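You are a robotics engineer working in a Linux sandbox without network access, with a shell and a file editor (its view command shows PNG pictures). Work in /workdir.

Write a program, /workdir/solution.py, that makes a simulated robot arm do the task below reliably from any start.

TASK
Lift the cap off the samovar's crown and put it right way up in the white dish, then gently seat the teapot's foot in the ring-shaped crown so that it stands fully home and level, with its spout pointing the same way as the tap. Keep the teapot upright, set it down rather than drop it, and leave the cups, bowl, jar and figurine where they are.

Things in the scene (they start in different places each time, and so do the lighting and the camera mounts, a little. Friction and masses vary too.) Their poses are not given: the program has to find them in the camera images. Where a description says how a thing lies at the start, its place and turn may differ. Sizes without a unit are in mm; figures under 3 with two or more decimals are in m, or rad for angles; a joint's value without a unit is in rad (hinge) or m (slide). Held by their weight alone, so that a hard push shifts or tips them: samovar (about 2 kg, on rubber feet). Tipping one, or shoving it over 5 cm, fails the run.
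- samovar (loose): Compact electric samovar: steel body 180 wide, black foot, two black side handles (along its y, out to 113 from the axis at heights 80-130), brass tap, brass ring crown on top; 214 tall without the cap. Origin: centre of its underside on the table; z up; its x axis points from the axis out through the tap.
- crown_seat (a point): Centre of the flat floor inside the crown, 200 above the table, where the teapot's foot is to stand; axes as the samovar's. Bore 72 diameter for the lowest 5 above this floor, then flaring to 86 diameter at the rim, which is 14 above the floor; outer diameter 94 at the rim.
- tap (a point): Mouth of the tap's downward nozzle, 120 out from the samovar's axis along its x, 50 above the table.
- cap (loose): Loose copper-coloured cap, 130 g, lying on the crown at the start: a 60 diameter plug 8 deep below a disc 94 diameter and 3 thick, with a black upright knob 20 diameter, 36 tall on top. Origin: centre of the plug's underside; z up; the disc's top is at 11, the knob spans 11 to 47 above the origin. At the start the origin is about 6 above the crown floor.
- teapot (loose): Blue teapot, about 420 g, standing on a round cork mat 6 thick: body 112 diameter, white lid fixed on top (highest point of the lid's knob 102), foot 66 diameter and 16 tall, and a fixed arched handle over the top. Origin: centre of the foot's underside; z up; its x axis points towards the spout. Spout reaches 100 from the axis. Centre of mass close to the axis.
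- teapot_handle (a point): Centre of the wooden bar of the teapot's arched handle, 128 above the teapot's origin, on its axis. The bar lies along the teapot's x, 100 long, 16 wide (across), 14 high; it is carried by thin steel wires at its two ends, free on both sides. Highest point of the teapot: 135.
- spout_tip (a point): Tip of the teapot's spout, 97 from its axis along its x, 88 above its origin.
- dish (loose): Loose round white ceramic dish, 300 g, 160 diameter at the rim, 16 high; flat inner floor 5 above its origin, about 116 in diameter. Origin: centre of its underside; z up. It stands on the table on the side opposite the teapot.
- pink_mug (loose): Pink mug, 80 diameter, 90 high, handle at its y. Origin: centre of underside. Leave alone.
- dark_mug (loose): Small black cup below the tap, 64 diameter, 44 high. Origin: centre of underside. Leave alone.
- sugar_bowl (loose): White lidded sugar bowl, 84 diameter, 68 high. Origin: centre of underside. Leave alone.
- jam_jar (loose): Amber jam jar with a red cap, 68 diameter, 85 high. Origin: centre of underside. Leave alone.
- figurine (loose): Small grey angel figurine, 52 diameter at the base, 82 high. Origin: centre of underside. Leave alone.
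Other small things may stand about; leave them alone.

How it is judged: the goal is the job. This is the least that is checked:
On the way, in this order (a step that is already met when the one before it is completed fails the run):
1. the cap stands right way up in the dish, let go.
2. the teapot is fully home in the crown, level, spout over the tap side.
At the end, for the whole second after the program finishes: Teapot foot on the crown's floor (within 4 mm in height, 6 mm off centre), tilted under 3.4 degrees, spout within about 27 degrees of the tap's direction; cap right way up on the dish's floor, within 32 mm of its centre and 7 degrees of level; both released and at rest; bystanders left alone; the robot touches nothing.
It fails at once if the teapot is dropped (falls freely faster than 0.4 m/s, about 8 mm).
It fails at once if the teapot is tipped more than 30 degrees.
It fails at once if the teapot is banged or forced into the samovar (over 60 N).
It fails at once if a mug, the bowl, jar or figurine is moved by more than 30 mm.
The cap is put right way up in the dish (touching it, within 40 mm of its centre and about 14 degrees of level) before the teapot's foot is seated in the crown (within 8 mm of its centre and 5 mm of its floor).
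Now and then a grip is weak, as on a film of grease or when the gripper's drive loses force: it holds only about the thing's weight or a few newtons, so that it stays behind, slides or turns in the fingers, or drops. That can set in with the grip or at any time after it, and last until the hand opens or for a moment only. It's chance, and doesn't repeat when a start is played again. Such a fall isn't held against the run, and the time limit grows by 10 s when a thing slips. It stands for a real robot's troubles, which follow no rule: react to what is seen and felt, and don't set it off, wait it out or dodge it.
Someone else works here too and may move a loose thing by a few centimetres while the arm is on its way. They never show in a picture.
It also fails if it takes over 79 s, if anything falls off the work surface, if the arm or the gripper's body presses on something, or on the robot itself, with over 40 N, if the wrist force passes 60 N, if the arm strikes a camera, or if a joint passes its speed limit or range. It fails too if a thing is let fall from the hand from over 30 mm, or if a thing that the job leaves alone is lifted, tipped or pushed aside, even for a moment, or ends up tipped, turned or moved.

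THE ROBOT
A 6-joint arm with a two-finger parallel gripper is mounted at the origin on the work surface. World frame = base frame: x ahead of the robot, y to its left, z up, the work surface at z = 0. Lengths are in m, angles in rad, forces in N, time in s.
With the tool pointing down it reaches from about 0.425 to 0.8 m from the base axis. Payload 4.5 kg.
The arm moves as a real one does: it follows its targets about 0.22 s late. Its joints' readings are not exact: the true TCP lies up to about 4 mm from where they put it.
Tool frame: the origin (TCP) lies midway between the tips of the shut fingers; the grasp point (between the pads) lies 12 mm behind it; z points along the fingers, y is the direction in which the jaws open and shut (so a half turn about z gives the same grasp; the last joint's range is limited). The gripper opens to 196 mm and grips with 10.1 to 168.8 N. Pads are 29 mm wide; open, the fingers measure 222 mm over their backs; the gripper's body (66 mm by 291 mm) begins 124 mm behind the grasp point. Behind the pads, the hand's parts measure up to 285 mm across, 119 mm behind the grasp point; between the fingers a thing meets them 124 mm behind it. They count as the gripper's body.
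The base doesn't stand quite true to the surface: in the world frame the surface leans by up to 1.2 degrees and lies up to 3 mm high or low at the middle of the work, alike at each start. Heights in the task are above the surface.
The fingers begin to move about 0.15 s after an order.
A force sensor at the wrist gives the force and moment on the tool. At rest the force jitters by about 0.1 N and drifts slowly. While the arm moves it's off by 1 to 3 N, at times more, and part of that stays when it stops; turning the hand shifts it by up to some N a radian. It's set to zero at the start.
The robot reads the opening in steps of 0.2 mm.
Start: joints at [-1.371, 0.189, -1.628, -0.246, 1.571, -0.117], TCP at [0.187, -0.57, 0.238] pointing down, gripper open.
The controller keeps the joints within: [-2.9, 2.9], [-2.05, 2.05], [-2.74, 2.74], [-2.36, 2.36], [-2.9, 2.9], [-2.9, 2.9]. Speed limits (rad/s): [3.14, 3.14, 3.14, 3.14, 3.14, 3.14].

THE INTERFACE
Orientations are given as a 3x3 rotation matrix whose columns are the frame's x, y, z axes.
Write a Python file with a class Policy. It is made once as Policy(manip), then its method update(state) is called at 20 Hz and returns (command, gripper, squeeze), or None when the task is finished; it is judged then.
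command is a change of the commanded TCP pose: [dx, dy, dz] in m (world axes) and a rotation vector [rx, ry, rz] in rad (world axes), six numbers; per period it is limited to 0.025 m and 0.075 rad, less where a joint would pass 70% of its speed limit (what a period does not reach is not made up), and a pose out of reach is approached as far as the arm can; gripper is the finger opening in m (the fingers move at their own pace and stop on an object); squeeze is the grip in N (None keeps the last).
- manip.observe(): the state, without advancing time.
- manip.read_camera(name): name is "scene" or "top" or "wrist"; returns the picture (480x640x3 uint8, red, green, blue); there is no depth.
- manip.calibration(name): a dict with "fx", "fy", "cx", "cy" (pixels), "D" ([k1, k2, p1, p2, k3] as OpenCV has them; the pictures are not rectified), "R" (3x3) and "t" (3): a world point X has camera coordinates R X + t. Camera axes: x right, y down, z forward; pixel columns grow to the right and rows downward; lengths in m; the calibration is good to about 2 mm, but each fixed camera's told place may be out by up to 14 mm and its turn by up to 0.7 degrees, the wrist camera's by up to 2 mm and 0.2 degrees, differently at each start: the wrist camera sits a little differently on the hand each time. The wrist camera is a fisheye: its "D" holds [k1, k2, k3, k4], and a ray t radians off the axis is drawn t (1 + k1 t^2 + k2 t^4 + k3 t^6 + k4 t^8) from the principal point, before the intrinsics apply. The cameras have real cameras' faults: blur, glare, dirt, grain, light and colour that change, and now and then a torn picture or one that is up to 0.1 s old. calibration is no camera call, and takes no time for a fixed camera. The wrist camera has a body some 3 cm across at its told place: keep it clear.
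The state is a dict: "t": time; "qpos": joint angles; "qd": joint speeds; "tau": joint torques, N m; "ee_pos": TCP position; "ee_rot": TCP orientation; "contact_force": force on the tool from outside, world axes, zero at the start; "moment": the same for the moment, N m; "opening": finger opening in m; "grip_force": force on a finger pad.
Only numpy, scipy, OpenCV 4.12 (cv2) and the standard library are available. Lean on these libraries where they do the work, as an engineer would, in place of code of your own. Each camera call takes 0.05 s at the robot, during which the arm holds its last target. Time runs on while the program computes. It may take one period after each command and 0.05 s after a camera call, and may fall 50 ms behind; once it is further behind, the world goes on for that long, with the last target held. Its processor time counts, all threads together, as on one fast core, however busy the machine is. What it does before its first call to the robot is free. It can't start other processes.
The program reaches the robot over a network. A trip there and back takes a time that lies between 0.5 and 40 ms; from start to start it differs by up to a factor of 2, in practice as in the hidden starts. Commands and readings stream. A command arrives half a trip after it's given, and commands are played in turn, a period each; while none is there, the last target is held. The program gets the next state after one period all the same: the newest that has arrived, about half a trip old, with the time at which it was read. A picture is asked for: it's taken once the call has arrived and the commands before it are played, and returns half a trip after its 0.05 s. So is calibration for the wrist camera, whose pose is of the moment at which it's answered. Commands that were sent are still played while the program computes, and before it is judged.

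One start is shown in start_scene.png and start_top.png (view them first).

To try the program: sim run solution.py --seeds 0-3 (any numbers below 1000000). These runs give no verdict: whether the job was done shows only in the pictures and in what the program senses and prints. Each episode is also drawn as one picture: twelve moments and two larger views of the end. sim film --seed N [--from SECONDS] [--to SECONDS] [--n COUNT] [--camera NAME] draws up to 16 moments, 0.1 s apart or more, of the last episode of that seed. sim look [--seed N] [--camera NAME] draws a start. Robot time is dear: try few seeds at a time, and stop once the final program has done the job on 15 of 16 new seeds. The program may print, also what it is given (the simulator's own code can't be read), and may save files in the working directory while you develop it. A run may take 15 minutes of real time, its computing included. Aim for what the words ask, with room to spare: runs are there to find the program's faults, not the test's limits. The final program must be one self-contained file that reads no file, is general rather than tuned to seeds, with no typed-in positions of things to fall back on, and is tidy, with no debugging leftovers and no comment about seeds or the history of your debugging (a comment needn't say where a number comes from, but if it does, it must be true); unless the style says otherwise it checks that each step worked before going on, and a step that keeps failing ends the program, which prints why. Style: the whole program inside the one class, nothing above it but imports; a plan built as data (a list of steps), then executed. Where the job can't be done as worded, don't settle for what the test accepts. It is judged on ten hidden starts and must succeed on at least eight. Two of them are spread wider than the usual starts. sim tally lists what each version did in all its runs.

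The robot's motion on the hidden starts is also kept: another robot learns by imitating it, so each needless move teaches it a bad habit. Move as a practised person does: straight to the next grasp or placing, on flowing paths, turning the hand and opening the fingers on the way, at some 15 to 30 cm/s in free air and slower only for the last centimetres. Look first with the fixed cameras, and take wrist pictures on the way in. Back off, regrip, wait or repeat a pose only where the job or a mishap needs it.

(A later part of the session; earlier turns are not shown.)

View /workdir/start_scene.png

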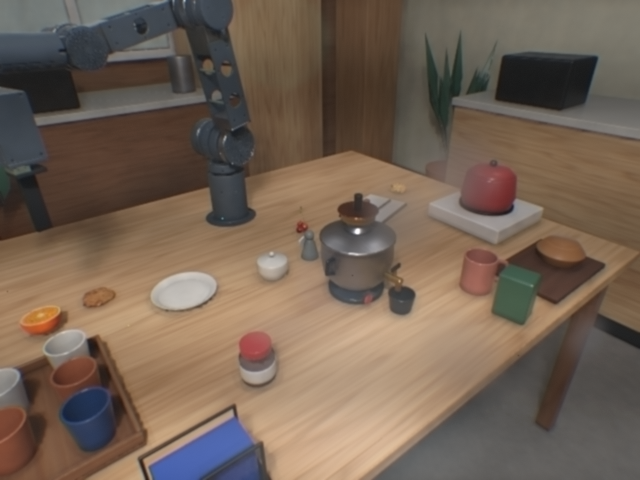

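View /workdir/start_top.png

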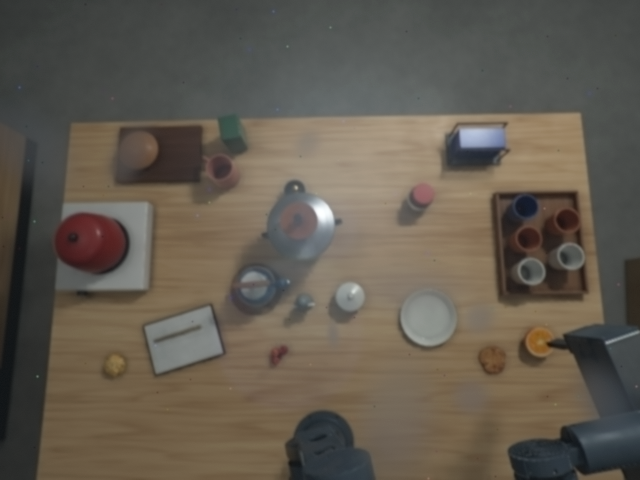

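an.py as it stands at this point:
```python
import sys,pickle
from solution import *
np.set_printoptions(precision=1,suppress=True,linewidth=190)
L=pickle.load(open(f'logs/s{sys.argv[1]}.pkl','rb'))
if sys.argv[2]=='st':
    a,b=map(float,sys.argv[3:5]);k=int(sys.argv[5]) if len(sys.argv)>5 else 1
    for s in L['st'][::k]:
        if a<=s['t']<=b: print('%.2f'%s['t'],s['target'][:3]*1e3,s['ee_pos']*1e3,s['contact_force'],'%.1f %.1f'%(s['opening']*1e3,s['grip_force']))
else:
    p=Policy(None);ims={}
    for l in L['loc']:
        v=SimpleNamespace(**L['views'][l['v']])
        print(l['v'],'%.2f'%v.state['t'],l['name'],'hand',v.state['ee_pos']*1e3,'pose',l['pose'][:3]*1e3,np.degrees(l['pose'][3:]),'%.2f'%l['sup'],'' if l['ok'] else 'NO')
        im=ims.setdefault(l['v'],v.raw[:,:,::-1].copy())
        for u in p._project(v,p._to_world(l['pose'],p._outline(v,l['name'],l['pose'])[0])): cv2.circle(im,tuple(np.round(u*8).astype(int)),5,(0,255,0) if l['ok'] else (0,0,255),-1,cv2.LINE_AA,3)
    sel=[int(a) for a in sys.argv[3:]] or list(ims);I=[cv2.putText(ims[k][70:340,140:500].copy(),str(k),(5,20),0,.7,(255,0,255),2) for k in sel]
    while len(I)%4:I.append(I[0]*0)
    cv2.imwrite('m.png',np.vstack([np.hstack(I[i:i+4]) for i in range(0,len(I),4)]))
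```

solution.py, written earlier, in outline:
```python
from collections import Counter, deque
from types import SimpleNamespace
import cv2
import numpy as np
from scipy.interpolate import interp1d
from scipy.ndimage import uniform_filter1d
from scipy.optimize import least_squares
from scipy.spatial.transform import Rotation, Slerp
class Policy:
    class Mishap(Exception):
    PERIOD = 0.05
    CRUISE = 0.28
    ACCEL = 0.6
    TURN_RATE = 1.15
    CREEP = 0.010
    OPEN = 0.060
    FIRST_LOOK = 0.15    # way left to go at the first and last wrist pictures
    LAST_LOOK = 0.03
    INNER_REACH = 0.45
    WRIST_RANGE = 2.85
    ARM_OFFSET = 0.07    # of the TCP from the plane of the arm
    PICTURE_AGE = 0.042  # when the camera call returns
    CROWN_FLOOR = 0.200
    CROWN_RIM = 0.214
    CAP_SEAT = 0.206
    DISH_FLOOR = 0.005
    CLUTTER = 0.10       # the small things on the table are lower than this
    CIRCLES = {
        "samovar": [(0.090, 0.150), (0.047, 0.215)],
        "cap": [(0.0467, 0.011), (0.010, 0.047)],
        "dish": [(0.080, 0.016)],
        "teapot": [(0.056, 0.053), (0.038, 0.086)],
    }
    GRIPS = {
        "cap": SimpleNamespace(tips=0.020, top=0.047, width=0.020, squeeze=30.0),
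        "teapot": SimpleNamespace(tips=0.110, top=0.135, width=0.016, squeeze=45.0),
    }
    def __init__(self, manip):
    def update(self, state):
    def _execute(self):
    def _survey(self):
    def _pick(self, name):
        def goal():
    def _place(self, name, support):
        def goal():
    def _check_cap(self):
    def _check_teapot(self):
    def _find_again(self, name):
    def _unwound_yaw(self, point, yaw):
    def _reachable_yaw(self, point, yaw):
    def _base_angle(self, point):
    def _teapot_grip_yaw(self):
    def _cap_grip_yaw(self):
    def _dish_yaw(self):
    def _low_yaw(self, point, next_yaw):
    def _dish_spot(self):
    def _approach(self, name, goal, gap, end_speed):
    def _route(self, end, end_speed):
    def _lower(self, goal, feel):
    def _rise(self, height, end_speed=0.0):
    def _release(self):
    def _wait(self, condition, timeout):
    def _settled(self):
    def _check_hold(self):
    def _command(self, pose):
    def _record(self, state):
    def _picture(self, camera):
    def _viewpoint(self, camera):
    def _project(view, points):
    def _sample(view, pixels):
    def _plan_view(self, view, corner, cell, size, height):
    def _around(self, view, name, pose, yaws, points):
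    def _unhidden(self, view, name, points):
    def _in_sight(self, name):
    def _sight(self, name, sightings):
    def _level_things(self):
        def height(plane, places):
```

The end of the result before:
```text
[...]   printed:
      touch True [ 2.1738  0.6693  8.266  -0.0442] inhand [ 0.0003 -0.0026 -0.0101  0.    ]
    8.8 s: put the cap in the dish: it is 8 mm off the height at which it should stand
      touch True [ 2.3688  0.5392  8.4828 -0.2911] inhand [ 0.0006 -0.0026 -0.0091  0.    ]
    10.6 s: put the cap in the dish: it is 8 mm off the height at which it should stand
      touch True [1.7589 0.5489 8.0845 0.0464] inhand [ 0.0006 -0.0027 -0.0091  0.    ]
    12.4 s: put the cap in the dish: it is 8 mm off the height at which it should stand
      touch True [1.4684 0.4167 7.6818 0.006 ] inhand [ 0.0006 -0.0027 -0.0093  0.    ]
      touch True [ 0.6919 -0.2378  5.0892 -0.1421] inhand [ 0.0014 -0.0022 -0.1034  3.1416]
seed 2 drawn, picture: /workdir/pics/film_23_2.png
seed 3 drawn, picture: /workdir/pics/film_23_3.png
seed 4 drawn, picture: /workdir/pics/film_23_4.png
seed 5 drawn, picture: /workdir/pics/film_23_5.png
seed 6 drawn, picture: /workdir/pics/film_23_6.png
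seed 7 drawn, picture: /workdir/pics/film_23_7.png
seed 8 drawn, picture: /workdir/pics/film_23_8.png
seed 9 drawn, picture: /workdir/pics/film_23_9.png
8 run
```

```bash
cd /workdir; for s in 6 4; do python3 an.py $s v; done; python3 an.py 9 v 1 3 5 6 7 15 16 17 18 19 20 21| awk '$1<8||$1>13'; python3 an.py 5 st 11.7 14.5 2; cat > hz.py <<'E'
import pickle,sys,numpy as np
np.set_printoptions(precision=1,suppress=True)
for s in sys.argv[1:]:
    S=pickle.load(open(f'logs/s{s}.pkl','rb'))['st']
    print(s,*[b['ee_pos']*1e3 for a,b in zip(S,S[1:]) if a['held']!=b['held']])
E
python3 hz.py 0 1 2 3 4 5 6 7 8 9
```

View /workdir/m.png

```text
1 2.91 cap hand [508.6 -95.3 300. ] pose [522.3 -81.8 200.6] [-8.  0.  0.] 0.68 
2 3.14 cap hand [515.8 -84.9 275.6] pose [521.3 -83.5 204. ] [-8.  0.  0.] 0.73 
3 5.78 cap hand [ 490.4 -368.   215.9] pose [ 489.1 -361.4  200.2] [-73.8   0.    0. ] 0.92 
3 5.78 dish hand [ 490.4 -368.   215.9] pose [ 486.  -404.8  -17.1] [0. 0. 0.] 0.94 
4 6.16 cap hand [ 488.3 -398.2  131.6] pose [ 486.  -396.3  114.8] [-73.9   0.    0. ] 0.89 
4 6.16 dish hand [ 488.3 -398.2  131.6] pose [ 487.2 -387.2   -2.8] [0. 0. 0.] 0.93 
5 6.49 cap hand [ 488.5 -398.    86.3] pose [ 486.2 -399.9   64.2] [-73.9   0.    0. ] 0.92 
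5 6.49 dish hand [ 488.5 -398.    86.3] pose [ 486.7 -385.8   -1.6] [0. 0. 0.] 1.00 
6 8.43 cap hand [ 488.8 -385.4   66.4] pose [ 488.1 -387.6    6.4] [-73.8   0.    0. ] 0.54 
7 12.00 teapot hand [512.6 231.3 247.1] pose [525.7 341.7   9.5] [145.4   0.    0. ] 0.64 
8 12.33 teapot hand [519.6 305.8 223.5] pose [526.2 342.7  12.9] [145.3   0.    0. ] 0.67 
9 12.57 teapot hand [524.8 334.2 194.6] pose [525.1 341.3  15.9] [145.9   0.    0. ] 0.73 
10 12.79 teapot hand [526.1 341.  170.1] pose [525.  340.5  15.2] [145.7   0.    0. ] 0.81 
11 16.62 teapot hand [522.5  24.  382.8] pose [521.   30.4 264.6] [13.1  0.   0. ] 0.53 
11 16.62 samovar hand [522.5  24.  382.8] pose [520.8 -90.4 -13.1] [-6.  0.  0.] 0.70 
12 17.01 teapot hand [522.1 -47.2 380.1] pose [520.  -41.3 268.3] [-3.  0.  0.] 0.53 
12 17.01 samovar hand [522.1 -47.2 380.1] pose [519.9 -86.1  -5.7] [-6.  0.  0.] 0.62 
13 17.24 teapot hand [522.8 -75.8 372.5] pose [520.8 -73.8 256.9] [-5.6  0.   0. ] 0.63 
13 17.24 samovar hand [522.8 -75.8 372.5] pose [520.1 -86.9  -6.1] [-6.  0.  0.] 0.74 
14 20.27 teapot hand [522.2 -85.4 371.4] pose [520.2 -84.5 198.4] [-5.9  1.1  0.6] 0.69 
1 2.61 cap hand [ 529.8 -174.2  315.3] pose [629.6 -77.1 208.4] [-22.   0.   0.] 0.63 
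2 2.94 cap hand [ 587.6 -115.2  317. ] pose [632.7 -76.2 204. ] [-22.   0.   0.] 0.76 
3 3.17 cap hand [618.7 -87.  302.1] pose [629.3 -79.7 198. ] [-22.   0.   0.] 0.66 
4 3.41 cap hand [629.6 -78.8 278.1] pose [627.  -81.9 199.4] [-22.   0.   0.] 0.93 
5 6.34 cap hand [ 479.9 -326.3  150. ] pose [ 480.9 -326.   142.5] [57.8  0.   0. ] 0.97 
5 6.34 dish hand [ 479.9 -326.3  150. ] pose [ 491.4 -340.    -5.8] [0. 0. 0.] 1.00 
6 6.67 cap hand [ 484.3 -333.5   95.9] pose [ 483.2 -333.1   83.2] [58.8  0.   0. ] 0.83 
6 6.67 dish hand [ 484.3 -333.5   95.9] pose [ 491.5 -339.9   -4.6] [0. 0. 0.] 1.00 
7 6.91 cap hand [ 489.5 -338.2   70. ] pose [ 489.2 -339.    53.1] [58.9  0.   0. ] 0.86 
7 6.91 dish hand [ 489.5 -338.2   70. ] pose [ 490.9 -339.4   -2.8] [0. 0. 0.] 0.96 
8 9.04 cap hand [ 490.3 -337.9   57. ] pose [ 492.2 -339.8    9.3] [58.9  0.   0. ] 0.75 
9 11.12 teapot hand [504.2  68.9 247. ] pose [518.1 188.3  -3.9] [78.  0.  0.] 0.59 
10 11.46 teapot hand [512.4 147.3 222.8] pose [518.9 182.1   5.4] [76.9  0.   0. ] 0.62 
11 11.74 teapot hand [517.8 180.  184.7] pose [517.5 177.2   8.6] [76.3  0.   0. ] 0.69 
12 11.97 teapot hand [518.6 182.5 160. ] pose [517.1 176.9  10.2] [76.3  0.   0. ] 0.68 
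13 14.81 teapot hand [574.7  41.9 381.4] pose [568.8  49.3 265.5] [9.5 0.  0. ] 0.56 
13 14.81 samovar hand [574.7  41.9 381.4] pose [624.9 -87.   -1. ] [-20.   0.   0.] 0.56 
14 15.24 teapot hand [606.9 -37.4 380.8] pose [600.5 -29.7 262.4] [-13.3   0.    0. ] 0.64 
14 15.24 samovar hand [606.9 -37.4 380.8] pose [626.6 -82.2  -2.1] [-20.   0.   0.] 0.71 
15 15.57 teapot hand [624.1 -74.9 371.2] pose [619.2 -71.9 255. ] [-19.5   0.    0. ] 0.51 
15 15.57 samovar hand [624.1 -74.9 371.2] pose [626.8 -81.8  -2. ] [-20.   0.   0.] 0.93 
16 19.16 teapot hand [630.1 -82.  365. ] pose [629.  -78.4 192.4] [-20.    1.1  -0.6] 0.73 
1 3.40 cap hand [577.8  30.4 300.2] pose [580.5  48.8 190.1] [14.  0.  0.] 0.73 
2 3.63 cap hand [583.4  41.7 274.8] pose [572.9  37.6 201.4] [14.  0.  0.] 0.85 
3 3.86 cap hand [580.8  44.7 256.8] pose [572.4  37.  203.6] [14.  0.  0.] 0.81 
4 6.73 cap hand [512.9 264.2 160.9] pose [511.4 260.8 160.3] [-73.8   0.    0. ] 0.83 
4 6.73 dish hand [512.9 264.2 160.9] pose [474.8 250.1   2.9] [0. 0. 0.] 1.00 
5 7.06 cap hand [500.9 261.4 101.3] pose [502.2 261.3  96.7] [-73.9   0.    0. ] 0.75 
5 7.06 dish hand [500.9 261.4 101.3] pose [473.1 249.4   2.1] [0. 0. 0.] 1.00 
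6 7.28 cap hand [486.  255.2  73.3] pose [485.8 255.   67.2] [-73.9   0.    0. ] 0.79 
6 7.28 dish hand [486.  255.2  73.3] pose [473.7 249.6   3.6] [0. 0. 0.] 0.98 
7 8.96 cap hand [476.2 250.6  61.3] pose [473.7 249.2  50.5] [-73.9   0.    0. ] 0.83 
7 8.96 dish hand [476.2 250.6  61.3] pose [474.3 249.8   4.4] [0. 0. 0.] 1.00 
14 16.38 teapot hand [ 536.  -108.1  246.2] pose [ 536.3 -242.5    1.8] [43.1  0.   0. ] 0.58 
15 16.70 teapot hand [ 542.  -190.4  221.4] pose [ 540.5 -220.5   -0.2] [45.3  0.   0. ] 0.56 
16 16.93 teapot hand [ 539.5 -225.   190.3] pose [ 541.1 -220.1   -1.5] [42.7  0.   0. ] 0.61 
17 17.15 teapot hand [ 539.8 -226.9  163.1] pose [ 541.2 -218.6    2. ] [44.1  0.   0. ] 0.67 
18 20.48 teapot hand [570.7  22.4 368. ] pose [568.4  19.6 266. ] [14.4  0.   0. ] 0.69 
18 20.48 samovar hand [570.7  22.4 368. ] pose [574.9  41.6   1.4] [14.  0.  0.] 0.77 
19 20.72 teapot hand [573.   35.  351.5] pose [570.8  35.5 249.9] [14.1  0.   0. ] 0.74 
19 20.72 samovar hand [573.   35.  351.5] pose [574.4  40.7  -9.2] [14.  0.  0.] 0.84 
20 20.95 teapot hand [575.   38.  335.4] pose [572.9  39.5 233.9] [14.  0.  0.] 0.75 
20 20.95 samovar hand [575.   38.  335.4] pose [574.4  39.   -1.2] [14.  0.  0.] 0.74 
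21 21.18 teapot hand [575.9  38.5 328.4] pose [573.9  40.2 225.7] [14.  0.  0.] 0.78 
21 21.18 samovar hand [575.9  38.5 328.4] pose [574.3  38.8  -0.7] [14.  0.  0.] 0.77 
22 23.21 teapot hand [576.3  36.7 365.5] pose [574.6  38.4 202.1] [14.1  0.3  1. ] 0.83 
11.71 [460.6 299.2 115.5] [460.6 299.2 116.8] [ 0.5 -0.6  0.1] 41.2 0.0
11.81 [460.6 299.2 115.5] [460.7 299.2 116.2] [-0.  -0.6 -0.1] 19.6 0.0
11.91 [460.6 299.2 120. ] [460.8 299.2 116.1] [-0.7 -1.6  2. ] 15.3 45.0
12.01 [460.6 299.2 130.5] [460.9 299.2 116.1] [-0.5 -1.2  1.9] 15.3 45.0
12.11 [460.6 299.2 147. ] [459.7 298.6 116.6] [ 0.6 -1.1 -2.9] 15.9 14.6
12.21 [460.6 299.2 169.5] [459.7 298.6 123.3] [ 0.8 -1.1 -1.5] 15.9 14.4
12.31 [460.6 299.2 197. ] [460.2 298.9 135.5] [-0.5  0.4 -2.6] 15.9 14.4
12.41 [460.6 299.2 211. ] [460.6 299.  152.9] [ 0.9 -0.3 -0.4] 7.9 0.0
12.51 [460.6 299.2 211. ] [461.4 299.4 175.8] [ 0.8 -0.9  0.4] 0.9 0.0
12.61 [460.6 299.2 211. ] [462.1 299.8 195.3] [-0.   0.2  2.5] 0.5 0.0
12.71 [460.6 299.2 211. ] [461.6 299.5 204.5] [-0.1 -0.3  0.8] 9.5 0.0
12.81 [460.6 299.2 211. ] [460.9 299.2 208. ] [ 0.4 -0.5  0.4] 29.9 0.0
12.91 [460.6 299.2 211. ] [460.6 299.  209.5] [ 0.5 -0.5 -0.4] 51.6 0.0
13.08 [460.7 299.2 204.9] [460.5 299.  210.5] [ 0.6 -0.4 -0.1] 59.8 0.0
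13.26 [460.9 299.3 194.3] [460.9 299.2 210.5] [ 0.2 -0.4 -0.3] 59.9 0.0
13.36 [461.2 299.4 179.4] [461.2 299.3 208.2] [ 0.5 -0.   1. ] 59.9 0.0
13.46 [461.5 299.6 160.2] [461.3 299.4 201.1] [0.5 0.2 1.9] 59.9 0.0
13.63 [461.4 300.1 150.9] [461.6 299.5 179.4] [ 0.1  0.2 -1.5] 59.9 0.0
13.73 [461.4 300.5 142.9] [461.4 299.4 167.9] [ 1.2 -1.7 -0.6] 59.9 0.0
13.83 [461.3 300.6 134.9] [461.7 299.6 158.8] [ 0.3 -1.   0.2] 59.9 0.0
13.93 [461.2 300.7 126.9] [461.8 299.7 150.3] [ 1.4 -0.8  0.4] 59.9 0.0
14.03 [461.2 300.7 119.7] [461.8 299.9 142.1] [ 0.4 -0.1 -0.4] 59.9 0.0
14.13 [461.2 300.7 115.9] [461.7 300.2 133.9] [-0.8  0.2  0.2] 59.9 0.0
14.23 [461.2 300.7 115.9] [461.5 300.3 126.3] [ 1.2 -0.1 -0.3] 59.9 0.0
14.33 [461.2 300.7 115.9] [461.2 300.4 120.7] [ 0.6 -0.5 -0.6] 59.9 0.0
14.43 [461.2 300.7 115.9] [461.2 300.5 118. ] [ 0.9 -0.6 -0.3] 51.0 0.0
0 [541.2  69.  226.8] [598.9 392.2  28.7] [ 460.8 -253.1  121.3] [539.8  68.4 318. ]
1 [619.1  -2.2 226.2] [ 400.8 -363.7   24.6] [526.6 321.9 124.1] [621.1  -2.6 314.1]
2 [600.   -5.1 223.4] [532.4 323.7  26.6] [ 508.7 -214.8  116.3] [599.3  -6.  311.7]
3 [505.   14.5 226. ] [552.2 254.7  27. ] [ 489.7 -226.   115.3] [505.6  13.6 311.5]
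4 [627.3 -82.  224.2] [ 490.9 -338.5   22.5] [517.2 176.9 116.4] [630.2 -82.1 307. ]
5 [585.7 -84.3 223. ] [ 414.  -180.2   23.1] [460.7 299.1 116.1] [460.6 299.  152.9] [461.3 300.6 116.5] [586.3 -82.6 305.4]
6 [521.5 -83.6 224.4] [ 489.6 -386.2   33.3] [525.1 340.5 123.1] [522.7 -85.5 312.9]
7 [591.1 -39.1 228. ] [ 443.5 -172.9   23.4] [457.3 286.4 119.2] [588.5 -37.1 313.4]
8 [581.2  58.9 223.1] [ 466.9 -294.4   20.2] [465.9 275.9 119.1] [582.1  57.4 309.7]
9 [572.6  36.8 222.8] [478.4 251.5  25.2] [ 541.3 -218.9  111. ] [576.9  36.8 307.1]
```

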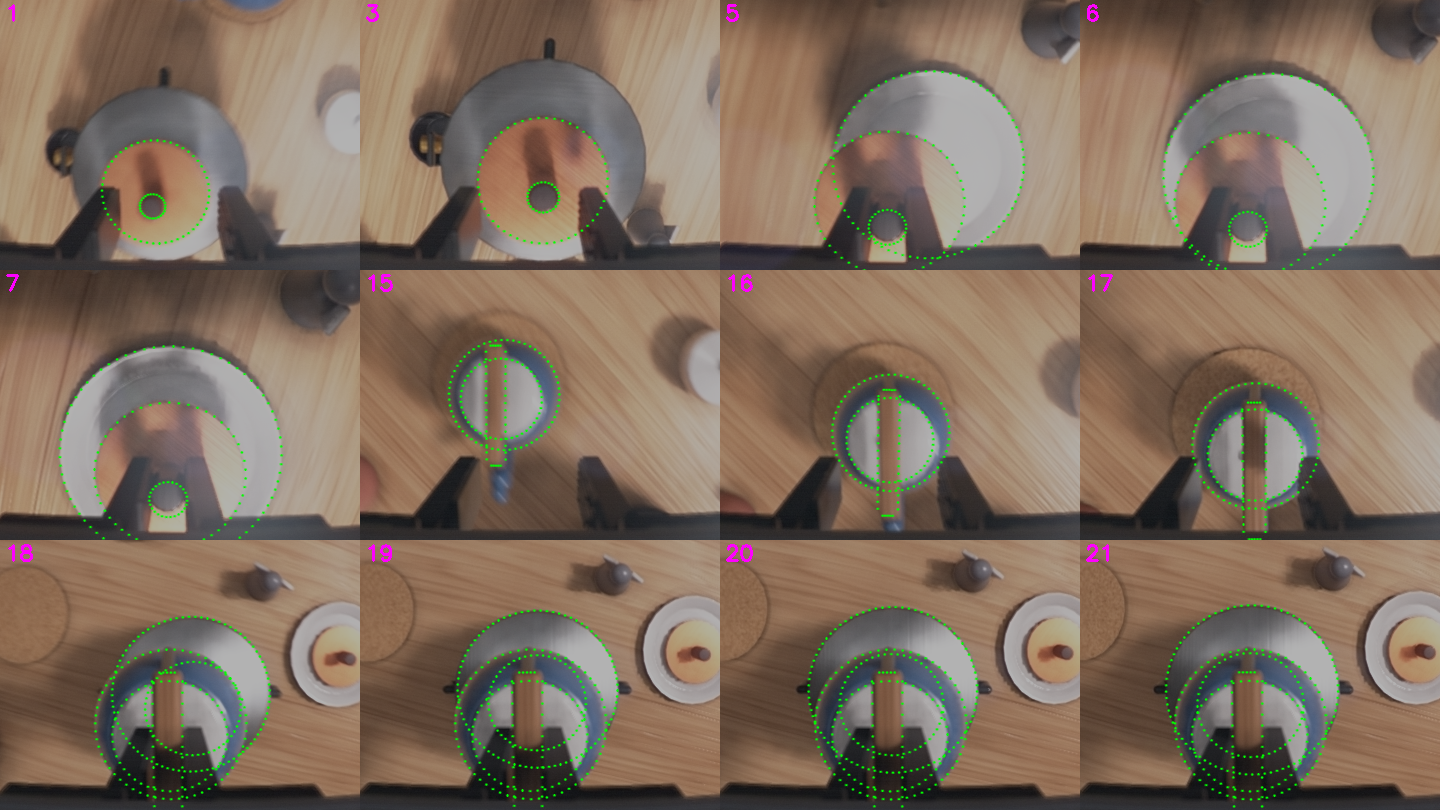

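```bash
cd /workdir; cat > gf.py <<'E'
import pickle,sys,numpy as np
for s in sys.argv[1:]:
    S=pickle.load(open(f'logs/s{s}.pkl','rb'))['st']
    o=['%.2f %s z%.0f %.1fN w%.1f;'%(b['t'],b['held'],b['ee_pos'][2]*1e3,b['grip_force'],b['opening']*1e3) for a,b in zip(S,S[1:]) if a['held'] and abs(a['grip_force']-b['grip_force'])>2]
    if o: print(s,*o)
E
python3 gf.py 0 1 2 3 4 5 6 7 8 9; python3 an.py 6 st 4 8 3
cat > t3.py <<'E'
import pickle
from solution import *
np.set_printoptions(precision=1,suppress=True,linewidth=190)
def load(L,l):
    v=SimpleNamespace(**L['views'][l['v']]);v.image=cv2.log(cv2.GaussianBlur(v.raw.astype('f4'),(0,0),.8)+20)
    p=Policy(None);p.state=v.state;p.held=l['held'];p.in_hand=l['in_hand'];return p,v
if __name__=='__main__':
  I=[]
  for s in range(10):
    L=pickle.load(open(f'logs/s{s}.pkl','rb'));T=[l for l in L['loc'] if l['name']=='teapot']
    row=[]
    for l in ([l for l in T[:-1] if not l['held']][-1],[l for l in T if l['held']][-1],T[-1]):
        p,v=load(L,l);P,Tn=p._outline(v,'teapot',l['pose']);r=[]
        z=l['guess'][2] if l['tilting'] or not l['held'] else v.hand[2]-.11
        if l['tilting']: z=.2005+.011*l['pose'][1]
        elif not l['held']: z=.0065+.011*l['pose'][1]
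        for sl in (slice(0,59),slice(59,105),slice(105,None)):
            p._outline=lambda *a:(P[sl],Tn[sl]);q,su=p._fit(v,'teapot',l['pose'],[0,1,2]);r.append('%5.1f(%.1f)'%((q[2]-z)*1e3,su))
        row.append(' '.join(r))
        if s in(4,6,8): I.append(cv2.resize(v.raw[160:330,220:420,::-1],None,fx=2.4,fy=2.4,interpolation=cv2.INTER_CUBIC))
    print(s,' | '.join(row))
  cv2.imwrite('m.png',np.vstack([np.hstack(I[i:i+3]) for i in range(0,9,3)]))
E
python3 t3.py
```

View /workdir/m.png

```text
5 12.06 teapot z116 16.6N w15.7; 12.41 None z153 0.0N w7.9;
6 4.29 cap z224 15.2N w19.6; 4.34 cap z225 12.6N w19.6; 4.54 cap z240 30.0N w19.3;
7 7.64 cap z30 22.3N w19.5; 7.69 cap z29 10.7N w19.6; 8.24 cap z23 30.1N w19.3; 13.65 teapot z255 35.7N w15.7; 13.70 teapot z267 29.4N w15.9; 13.75 teapot z278 45.0N w15.7;
4.04 [521.3 -83.4 223.7] [521.4 -83.5 224.5] [ 1.5 -0.6 -1.2] 21.4 2.1
4.19 [521.3 -83.4 232.7] [521.6 -83.6 224.4] [-0.6  0.2  2.6] 19.3 30.0
4.34 [520.6 -89.4 249.9] [520.8 -83.4 224.8] [ 0.1  0.6 -2.8] 19.6 12.6
4.49 [ 517.7 -114.4  260.5] [520.9 -84.2 235.3] [ 0.5  0.9 -1.9] 19.6 12.2
4.64 [ 513.3 -153.5  266.7] [520.4 -95.2 249.5] [ 0.3  2.2 -0.8] 19.3 30.0
4.79 [ 508.5 -195.2  269.2] [ 517.7 -121.1  260.4] [ 1.3  1.  -0.3] 19.3 30.0
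4.94 [ 503.7 -236.9  269.7] [ 513.9 -157.4  267. ] [ 0.5  1.9 -1.2] 19.3 30.0
5.09 [ 498.9 -278.5  267.4] [ 509.4 -197.6  269.9] [ 0.7 -0.6 -1.5] 19.3 30.0
5.24 [ 494.3 -318.9  257.4] [ 504.7 -238.9  270.5] [-0.6 -0.4 -1.8] 19.3 30.0
5.39 [ 490.2 -354.5  235.9] [ 499.6 -279.8  266.5] [ 1.1 -0.9 -1. ] 19.3 30.0
5.54 [ 487.5 -378.7  202.1] [ 495.2 -319.4  255.2] [ 0.6 -1.3  3.2] 19.3 30.0
5.69 [ 486.5 -392.3  150. ] [ 491.8 -353.6  233.4] [-1.5  0.1  2. ] 19.3 30.0
5.92 [ 487.5 -400.6  116. ] [ 487.9 -383.1  183.1] [-0.9  1.2  0. ] 19.3 30.0
6.08 [ 488.2 -400.5   86.5] [ 488.1 -393.8  150.1] [-1.5 -0.5  0.3] 19.3 30.0
6.31 [ 489.  -391.3   76. ] [ 488.  -401.8  104.1] [-0.6 -0.9 -2.4] 19.3 30.0
6.54 [ 489.1 -386.9   62.3] [ 488.8 -396.1   81.8] [-0.4 -0.2 -1.5] 19.3 30.0
6.69 [ 488.9 -385.5   54.3] [ 489.  -391.4   71.3] [ 0.3  0.2 -1.2] 19.3 30.0
6.84 [ 488.8 -385.3   47.4] [ 489.1 -388.    62.6] [ 0.4  0.2 -0.6] 19.3 30.0
6.99 [ 488.8 -385.3   40.6] [ 489.  -386.3   54.5] [-0.4 -0.  -0.7] 19.3 30.0
7.14 [ 488.8 -385.3   34.7] [ 488.9 -385.7   47.3] [ 0.2  0.1 -0.9] 19.3 30.0
7.29 [ 488.8 -385.3   31.5] [ 488.8 -385.5   40.6] [-0.   0.1 -0.7] 19.3 30.0
7.44 [ 488.8 -385.3   29.8] [ 488.8 -385.5   35.3] [ 0.1 -0.1 -0.9] 19.3 30.0
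7.59 [ 488.8 -385.3   33.4] [ 489.6 -386.2   33.3] [-1.9  0.9 10.6] 19.3 30.0
7.74 [ 488.8 -385.3   33.4] [ 490.2 -386.8   33.3] [ 0.2 -0.1 11.1] 19.3 30.1
7.89 [ 488.8 -385.3   34.9] [ 488.9 -385.5   32.2] [-0.6  0.4 -0. ] 36.4 0.0
0   6.8(0.9)   6.8(0.9) -19.6(1.0) |  -2.6(0.6)   2.0(0.8)  16.9(0.8) |   7.5(0.8)   8.0(0.9) -36.8(1.0)
1   5.0(0.8)   1.6(0.9)   2.2(0.9) |  -1.2(0.6)  -1.4(0.8) -12.1(0.9) |   1.9(0.8)   1.4(0.9)  -9.1(1.0)
2   4.7(0.9)  -1.0(0.9)   1.9(0.9) |   0.8(0.7)   0.3(1.0)  -6.5(0.9) |  -3.9(0.7)   0.5(0.9) -12.0(0.9)
3   1.9(0.9)   2.6(0.9) -18.3(1.0) |   2.5(0.6)   1.9(0.9)  -5.6(0.9) |   4.6(0.7)   2.5(0.9)  -8.1(1.0)
4   0.0(0.9)  -1.0(0.9) -12.2(1.0) | -11.2(0.4)   3.1(1.0)   4.7(1.0) | -12.6(0.7)   1.0(0.8)  -3.6(0.9)
5  -7.8(0.8)  -0.7(0.9)  -4.2(1.0) |   5.9(0.6)   5.6(0.8) -12.6(0.9) |   0.6(0.8)   2.8(0.8) -25.6(1.0)
6   5.1(0.9)   2.9(0.9)  -2.0(1.0) | -10.2(0.7)   0.3(0.8)  -0.2(0.9) |  -4.8(0.7)   2.7(0.8)   0.2(1.0)
7  -5.3(0.6)   1.9(0.9) -14.5(0.9) |   1.4(0.8)  -1.2(0.8) -10.1(0.9) |   2.3(0.7)   0.7(0.9) -10.8(1.0)
8   7.1(0.7)   6.6(0.8)  10.7(0.7) |  -1.2(0.5)   4.6(1.0)  -2.2(1.0) | -11.0(0.7)   3.4(0.9)  -7.1(0.9)
9  -8.6(0.9)   1.7(0.9) -10.5(1.0) |   5.8(0.8)   5.9(0.9)  -0.8(1.0) |   2.4(0.8)   2.0(0.9)  -8.7(0.9)
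```

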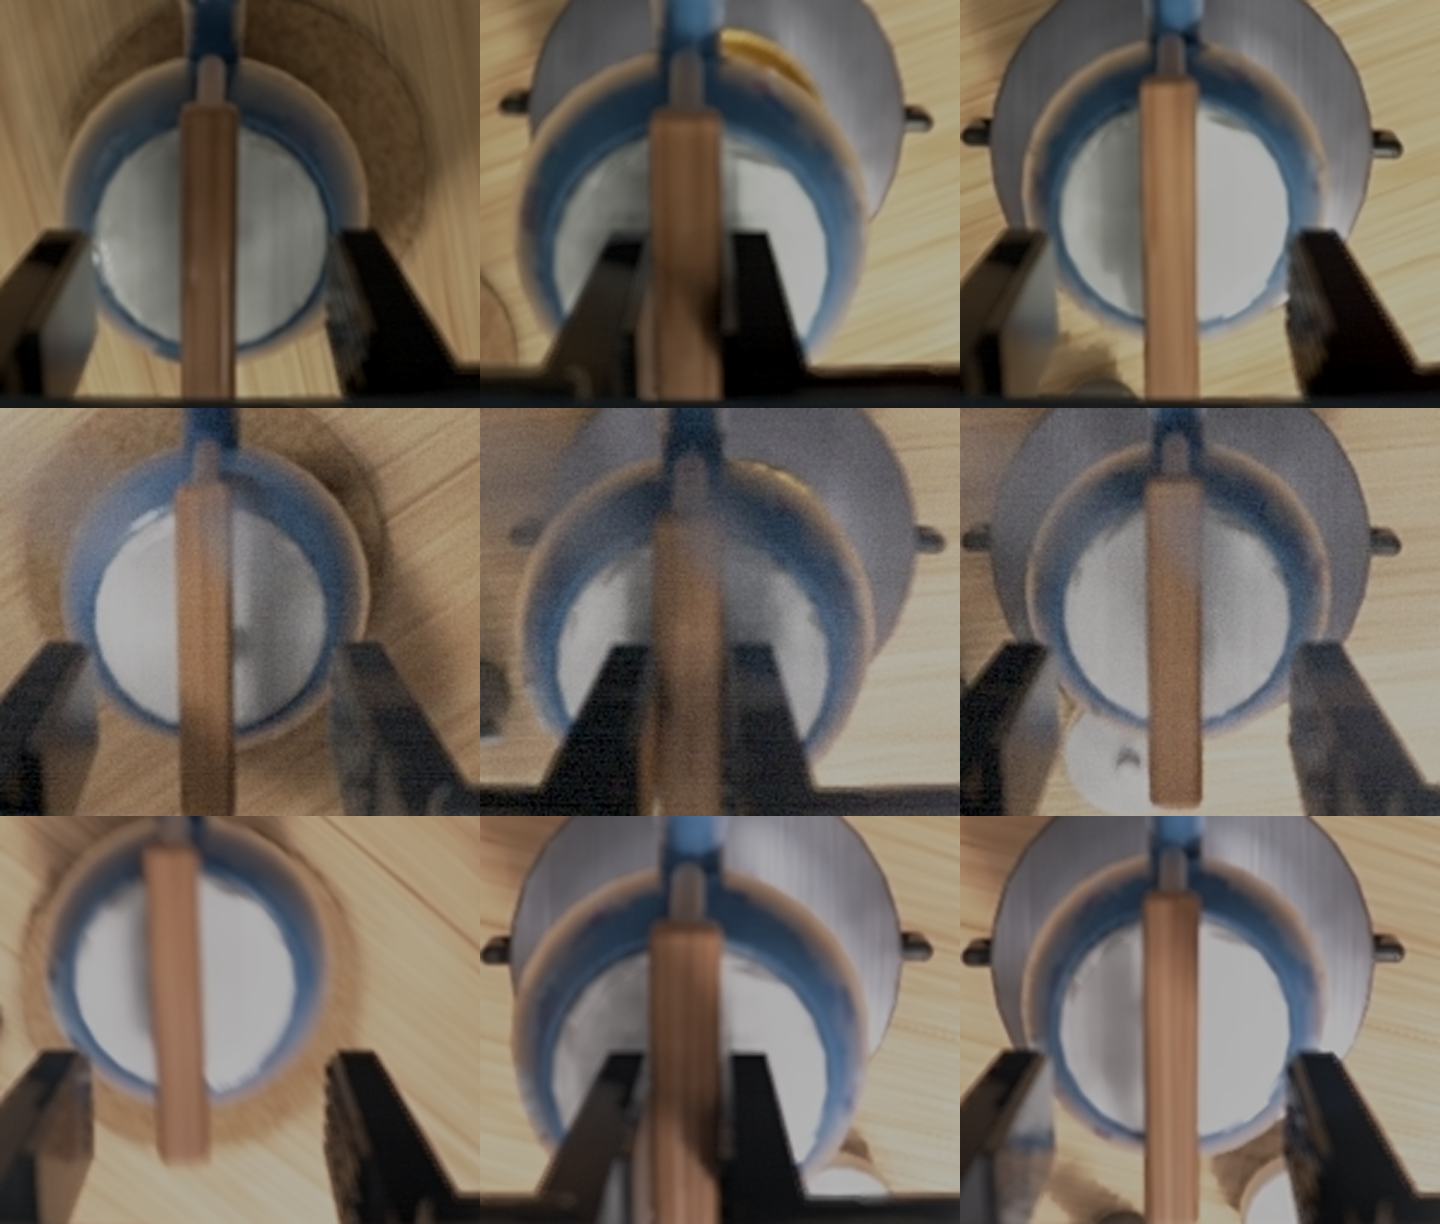

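```bash
cd /workdir; cat > t4.py <<'E'
import pickle,sys,numpy as np
for s in sys.argv[1:]:
    L=pickle.load(open(f'logs/s{s}.pkl','rb'));T=np.array([a['t'] for a in L['st']]);P=np.array([a['ee_pos'] for a in L['st']]);o=[];D=[]
    for n in('cap','dish','teapot','samovar'):
        Q=[l for l in L['loc'] if l['name']==n and l['reach']==.07 and l['ok']]
        for l in Q[:-1]:
            st=L['views'][l['v']]['state'];i=np.searchsorted(T,st['t']-1e-6)-1;v=((st['ee_pos']-P[i])/(st['t']-T[i]))[:2];D.append(st['t']-T[i])
            if np.linalg.norm(v)>.09:o.append('%s %.0f'%(n[0],1e3*(l['pose']-Q[-1]['pose'])[:2]@v/(v@v)))
    print(s,'call %.3f'%np.mean(D),o)
E
python3 t4.py 0 1 2 3 4 5 6 7 8 9
```

```text
0 call 0.075 []
1 call 0.070 ['c 15', 't 7', 's 16', 's -10']
2 call 0.077 ['c 7', 't -14', 's 5', 's 24', 's 36']
3 call 0.080 ['c -1', 't 9', 't 44', 's -5', 's 593']
4 call 0.083 ['c 19', 'c 31', 'c 23', 't 40', 't 23', 's 19', 's 1']
5 call 0.080 ['c 23', 'c 15', 'c 8', 't -1', 't 14', 't -14', 's 11', 's 35', 's 7']
6 call 0.082 ['c 15', 'd 109', 't 5', 't 11', 's 18', 's -5']
7 call 0.082 ['c 49', 'c -8', 'c -8', 't 13', 't 5', 's 31', 's 39', 's 18']
8 call 0.081 ['c 11', 'd 114', 't 14', 's 21', 's -5']
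9 call 0.080 ['c 107', 't 81', 't 7', 's 25']
```

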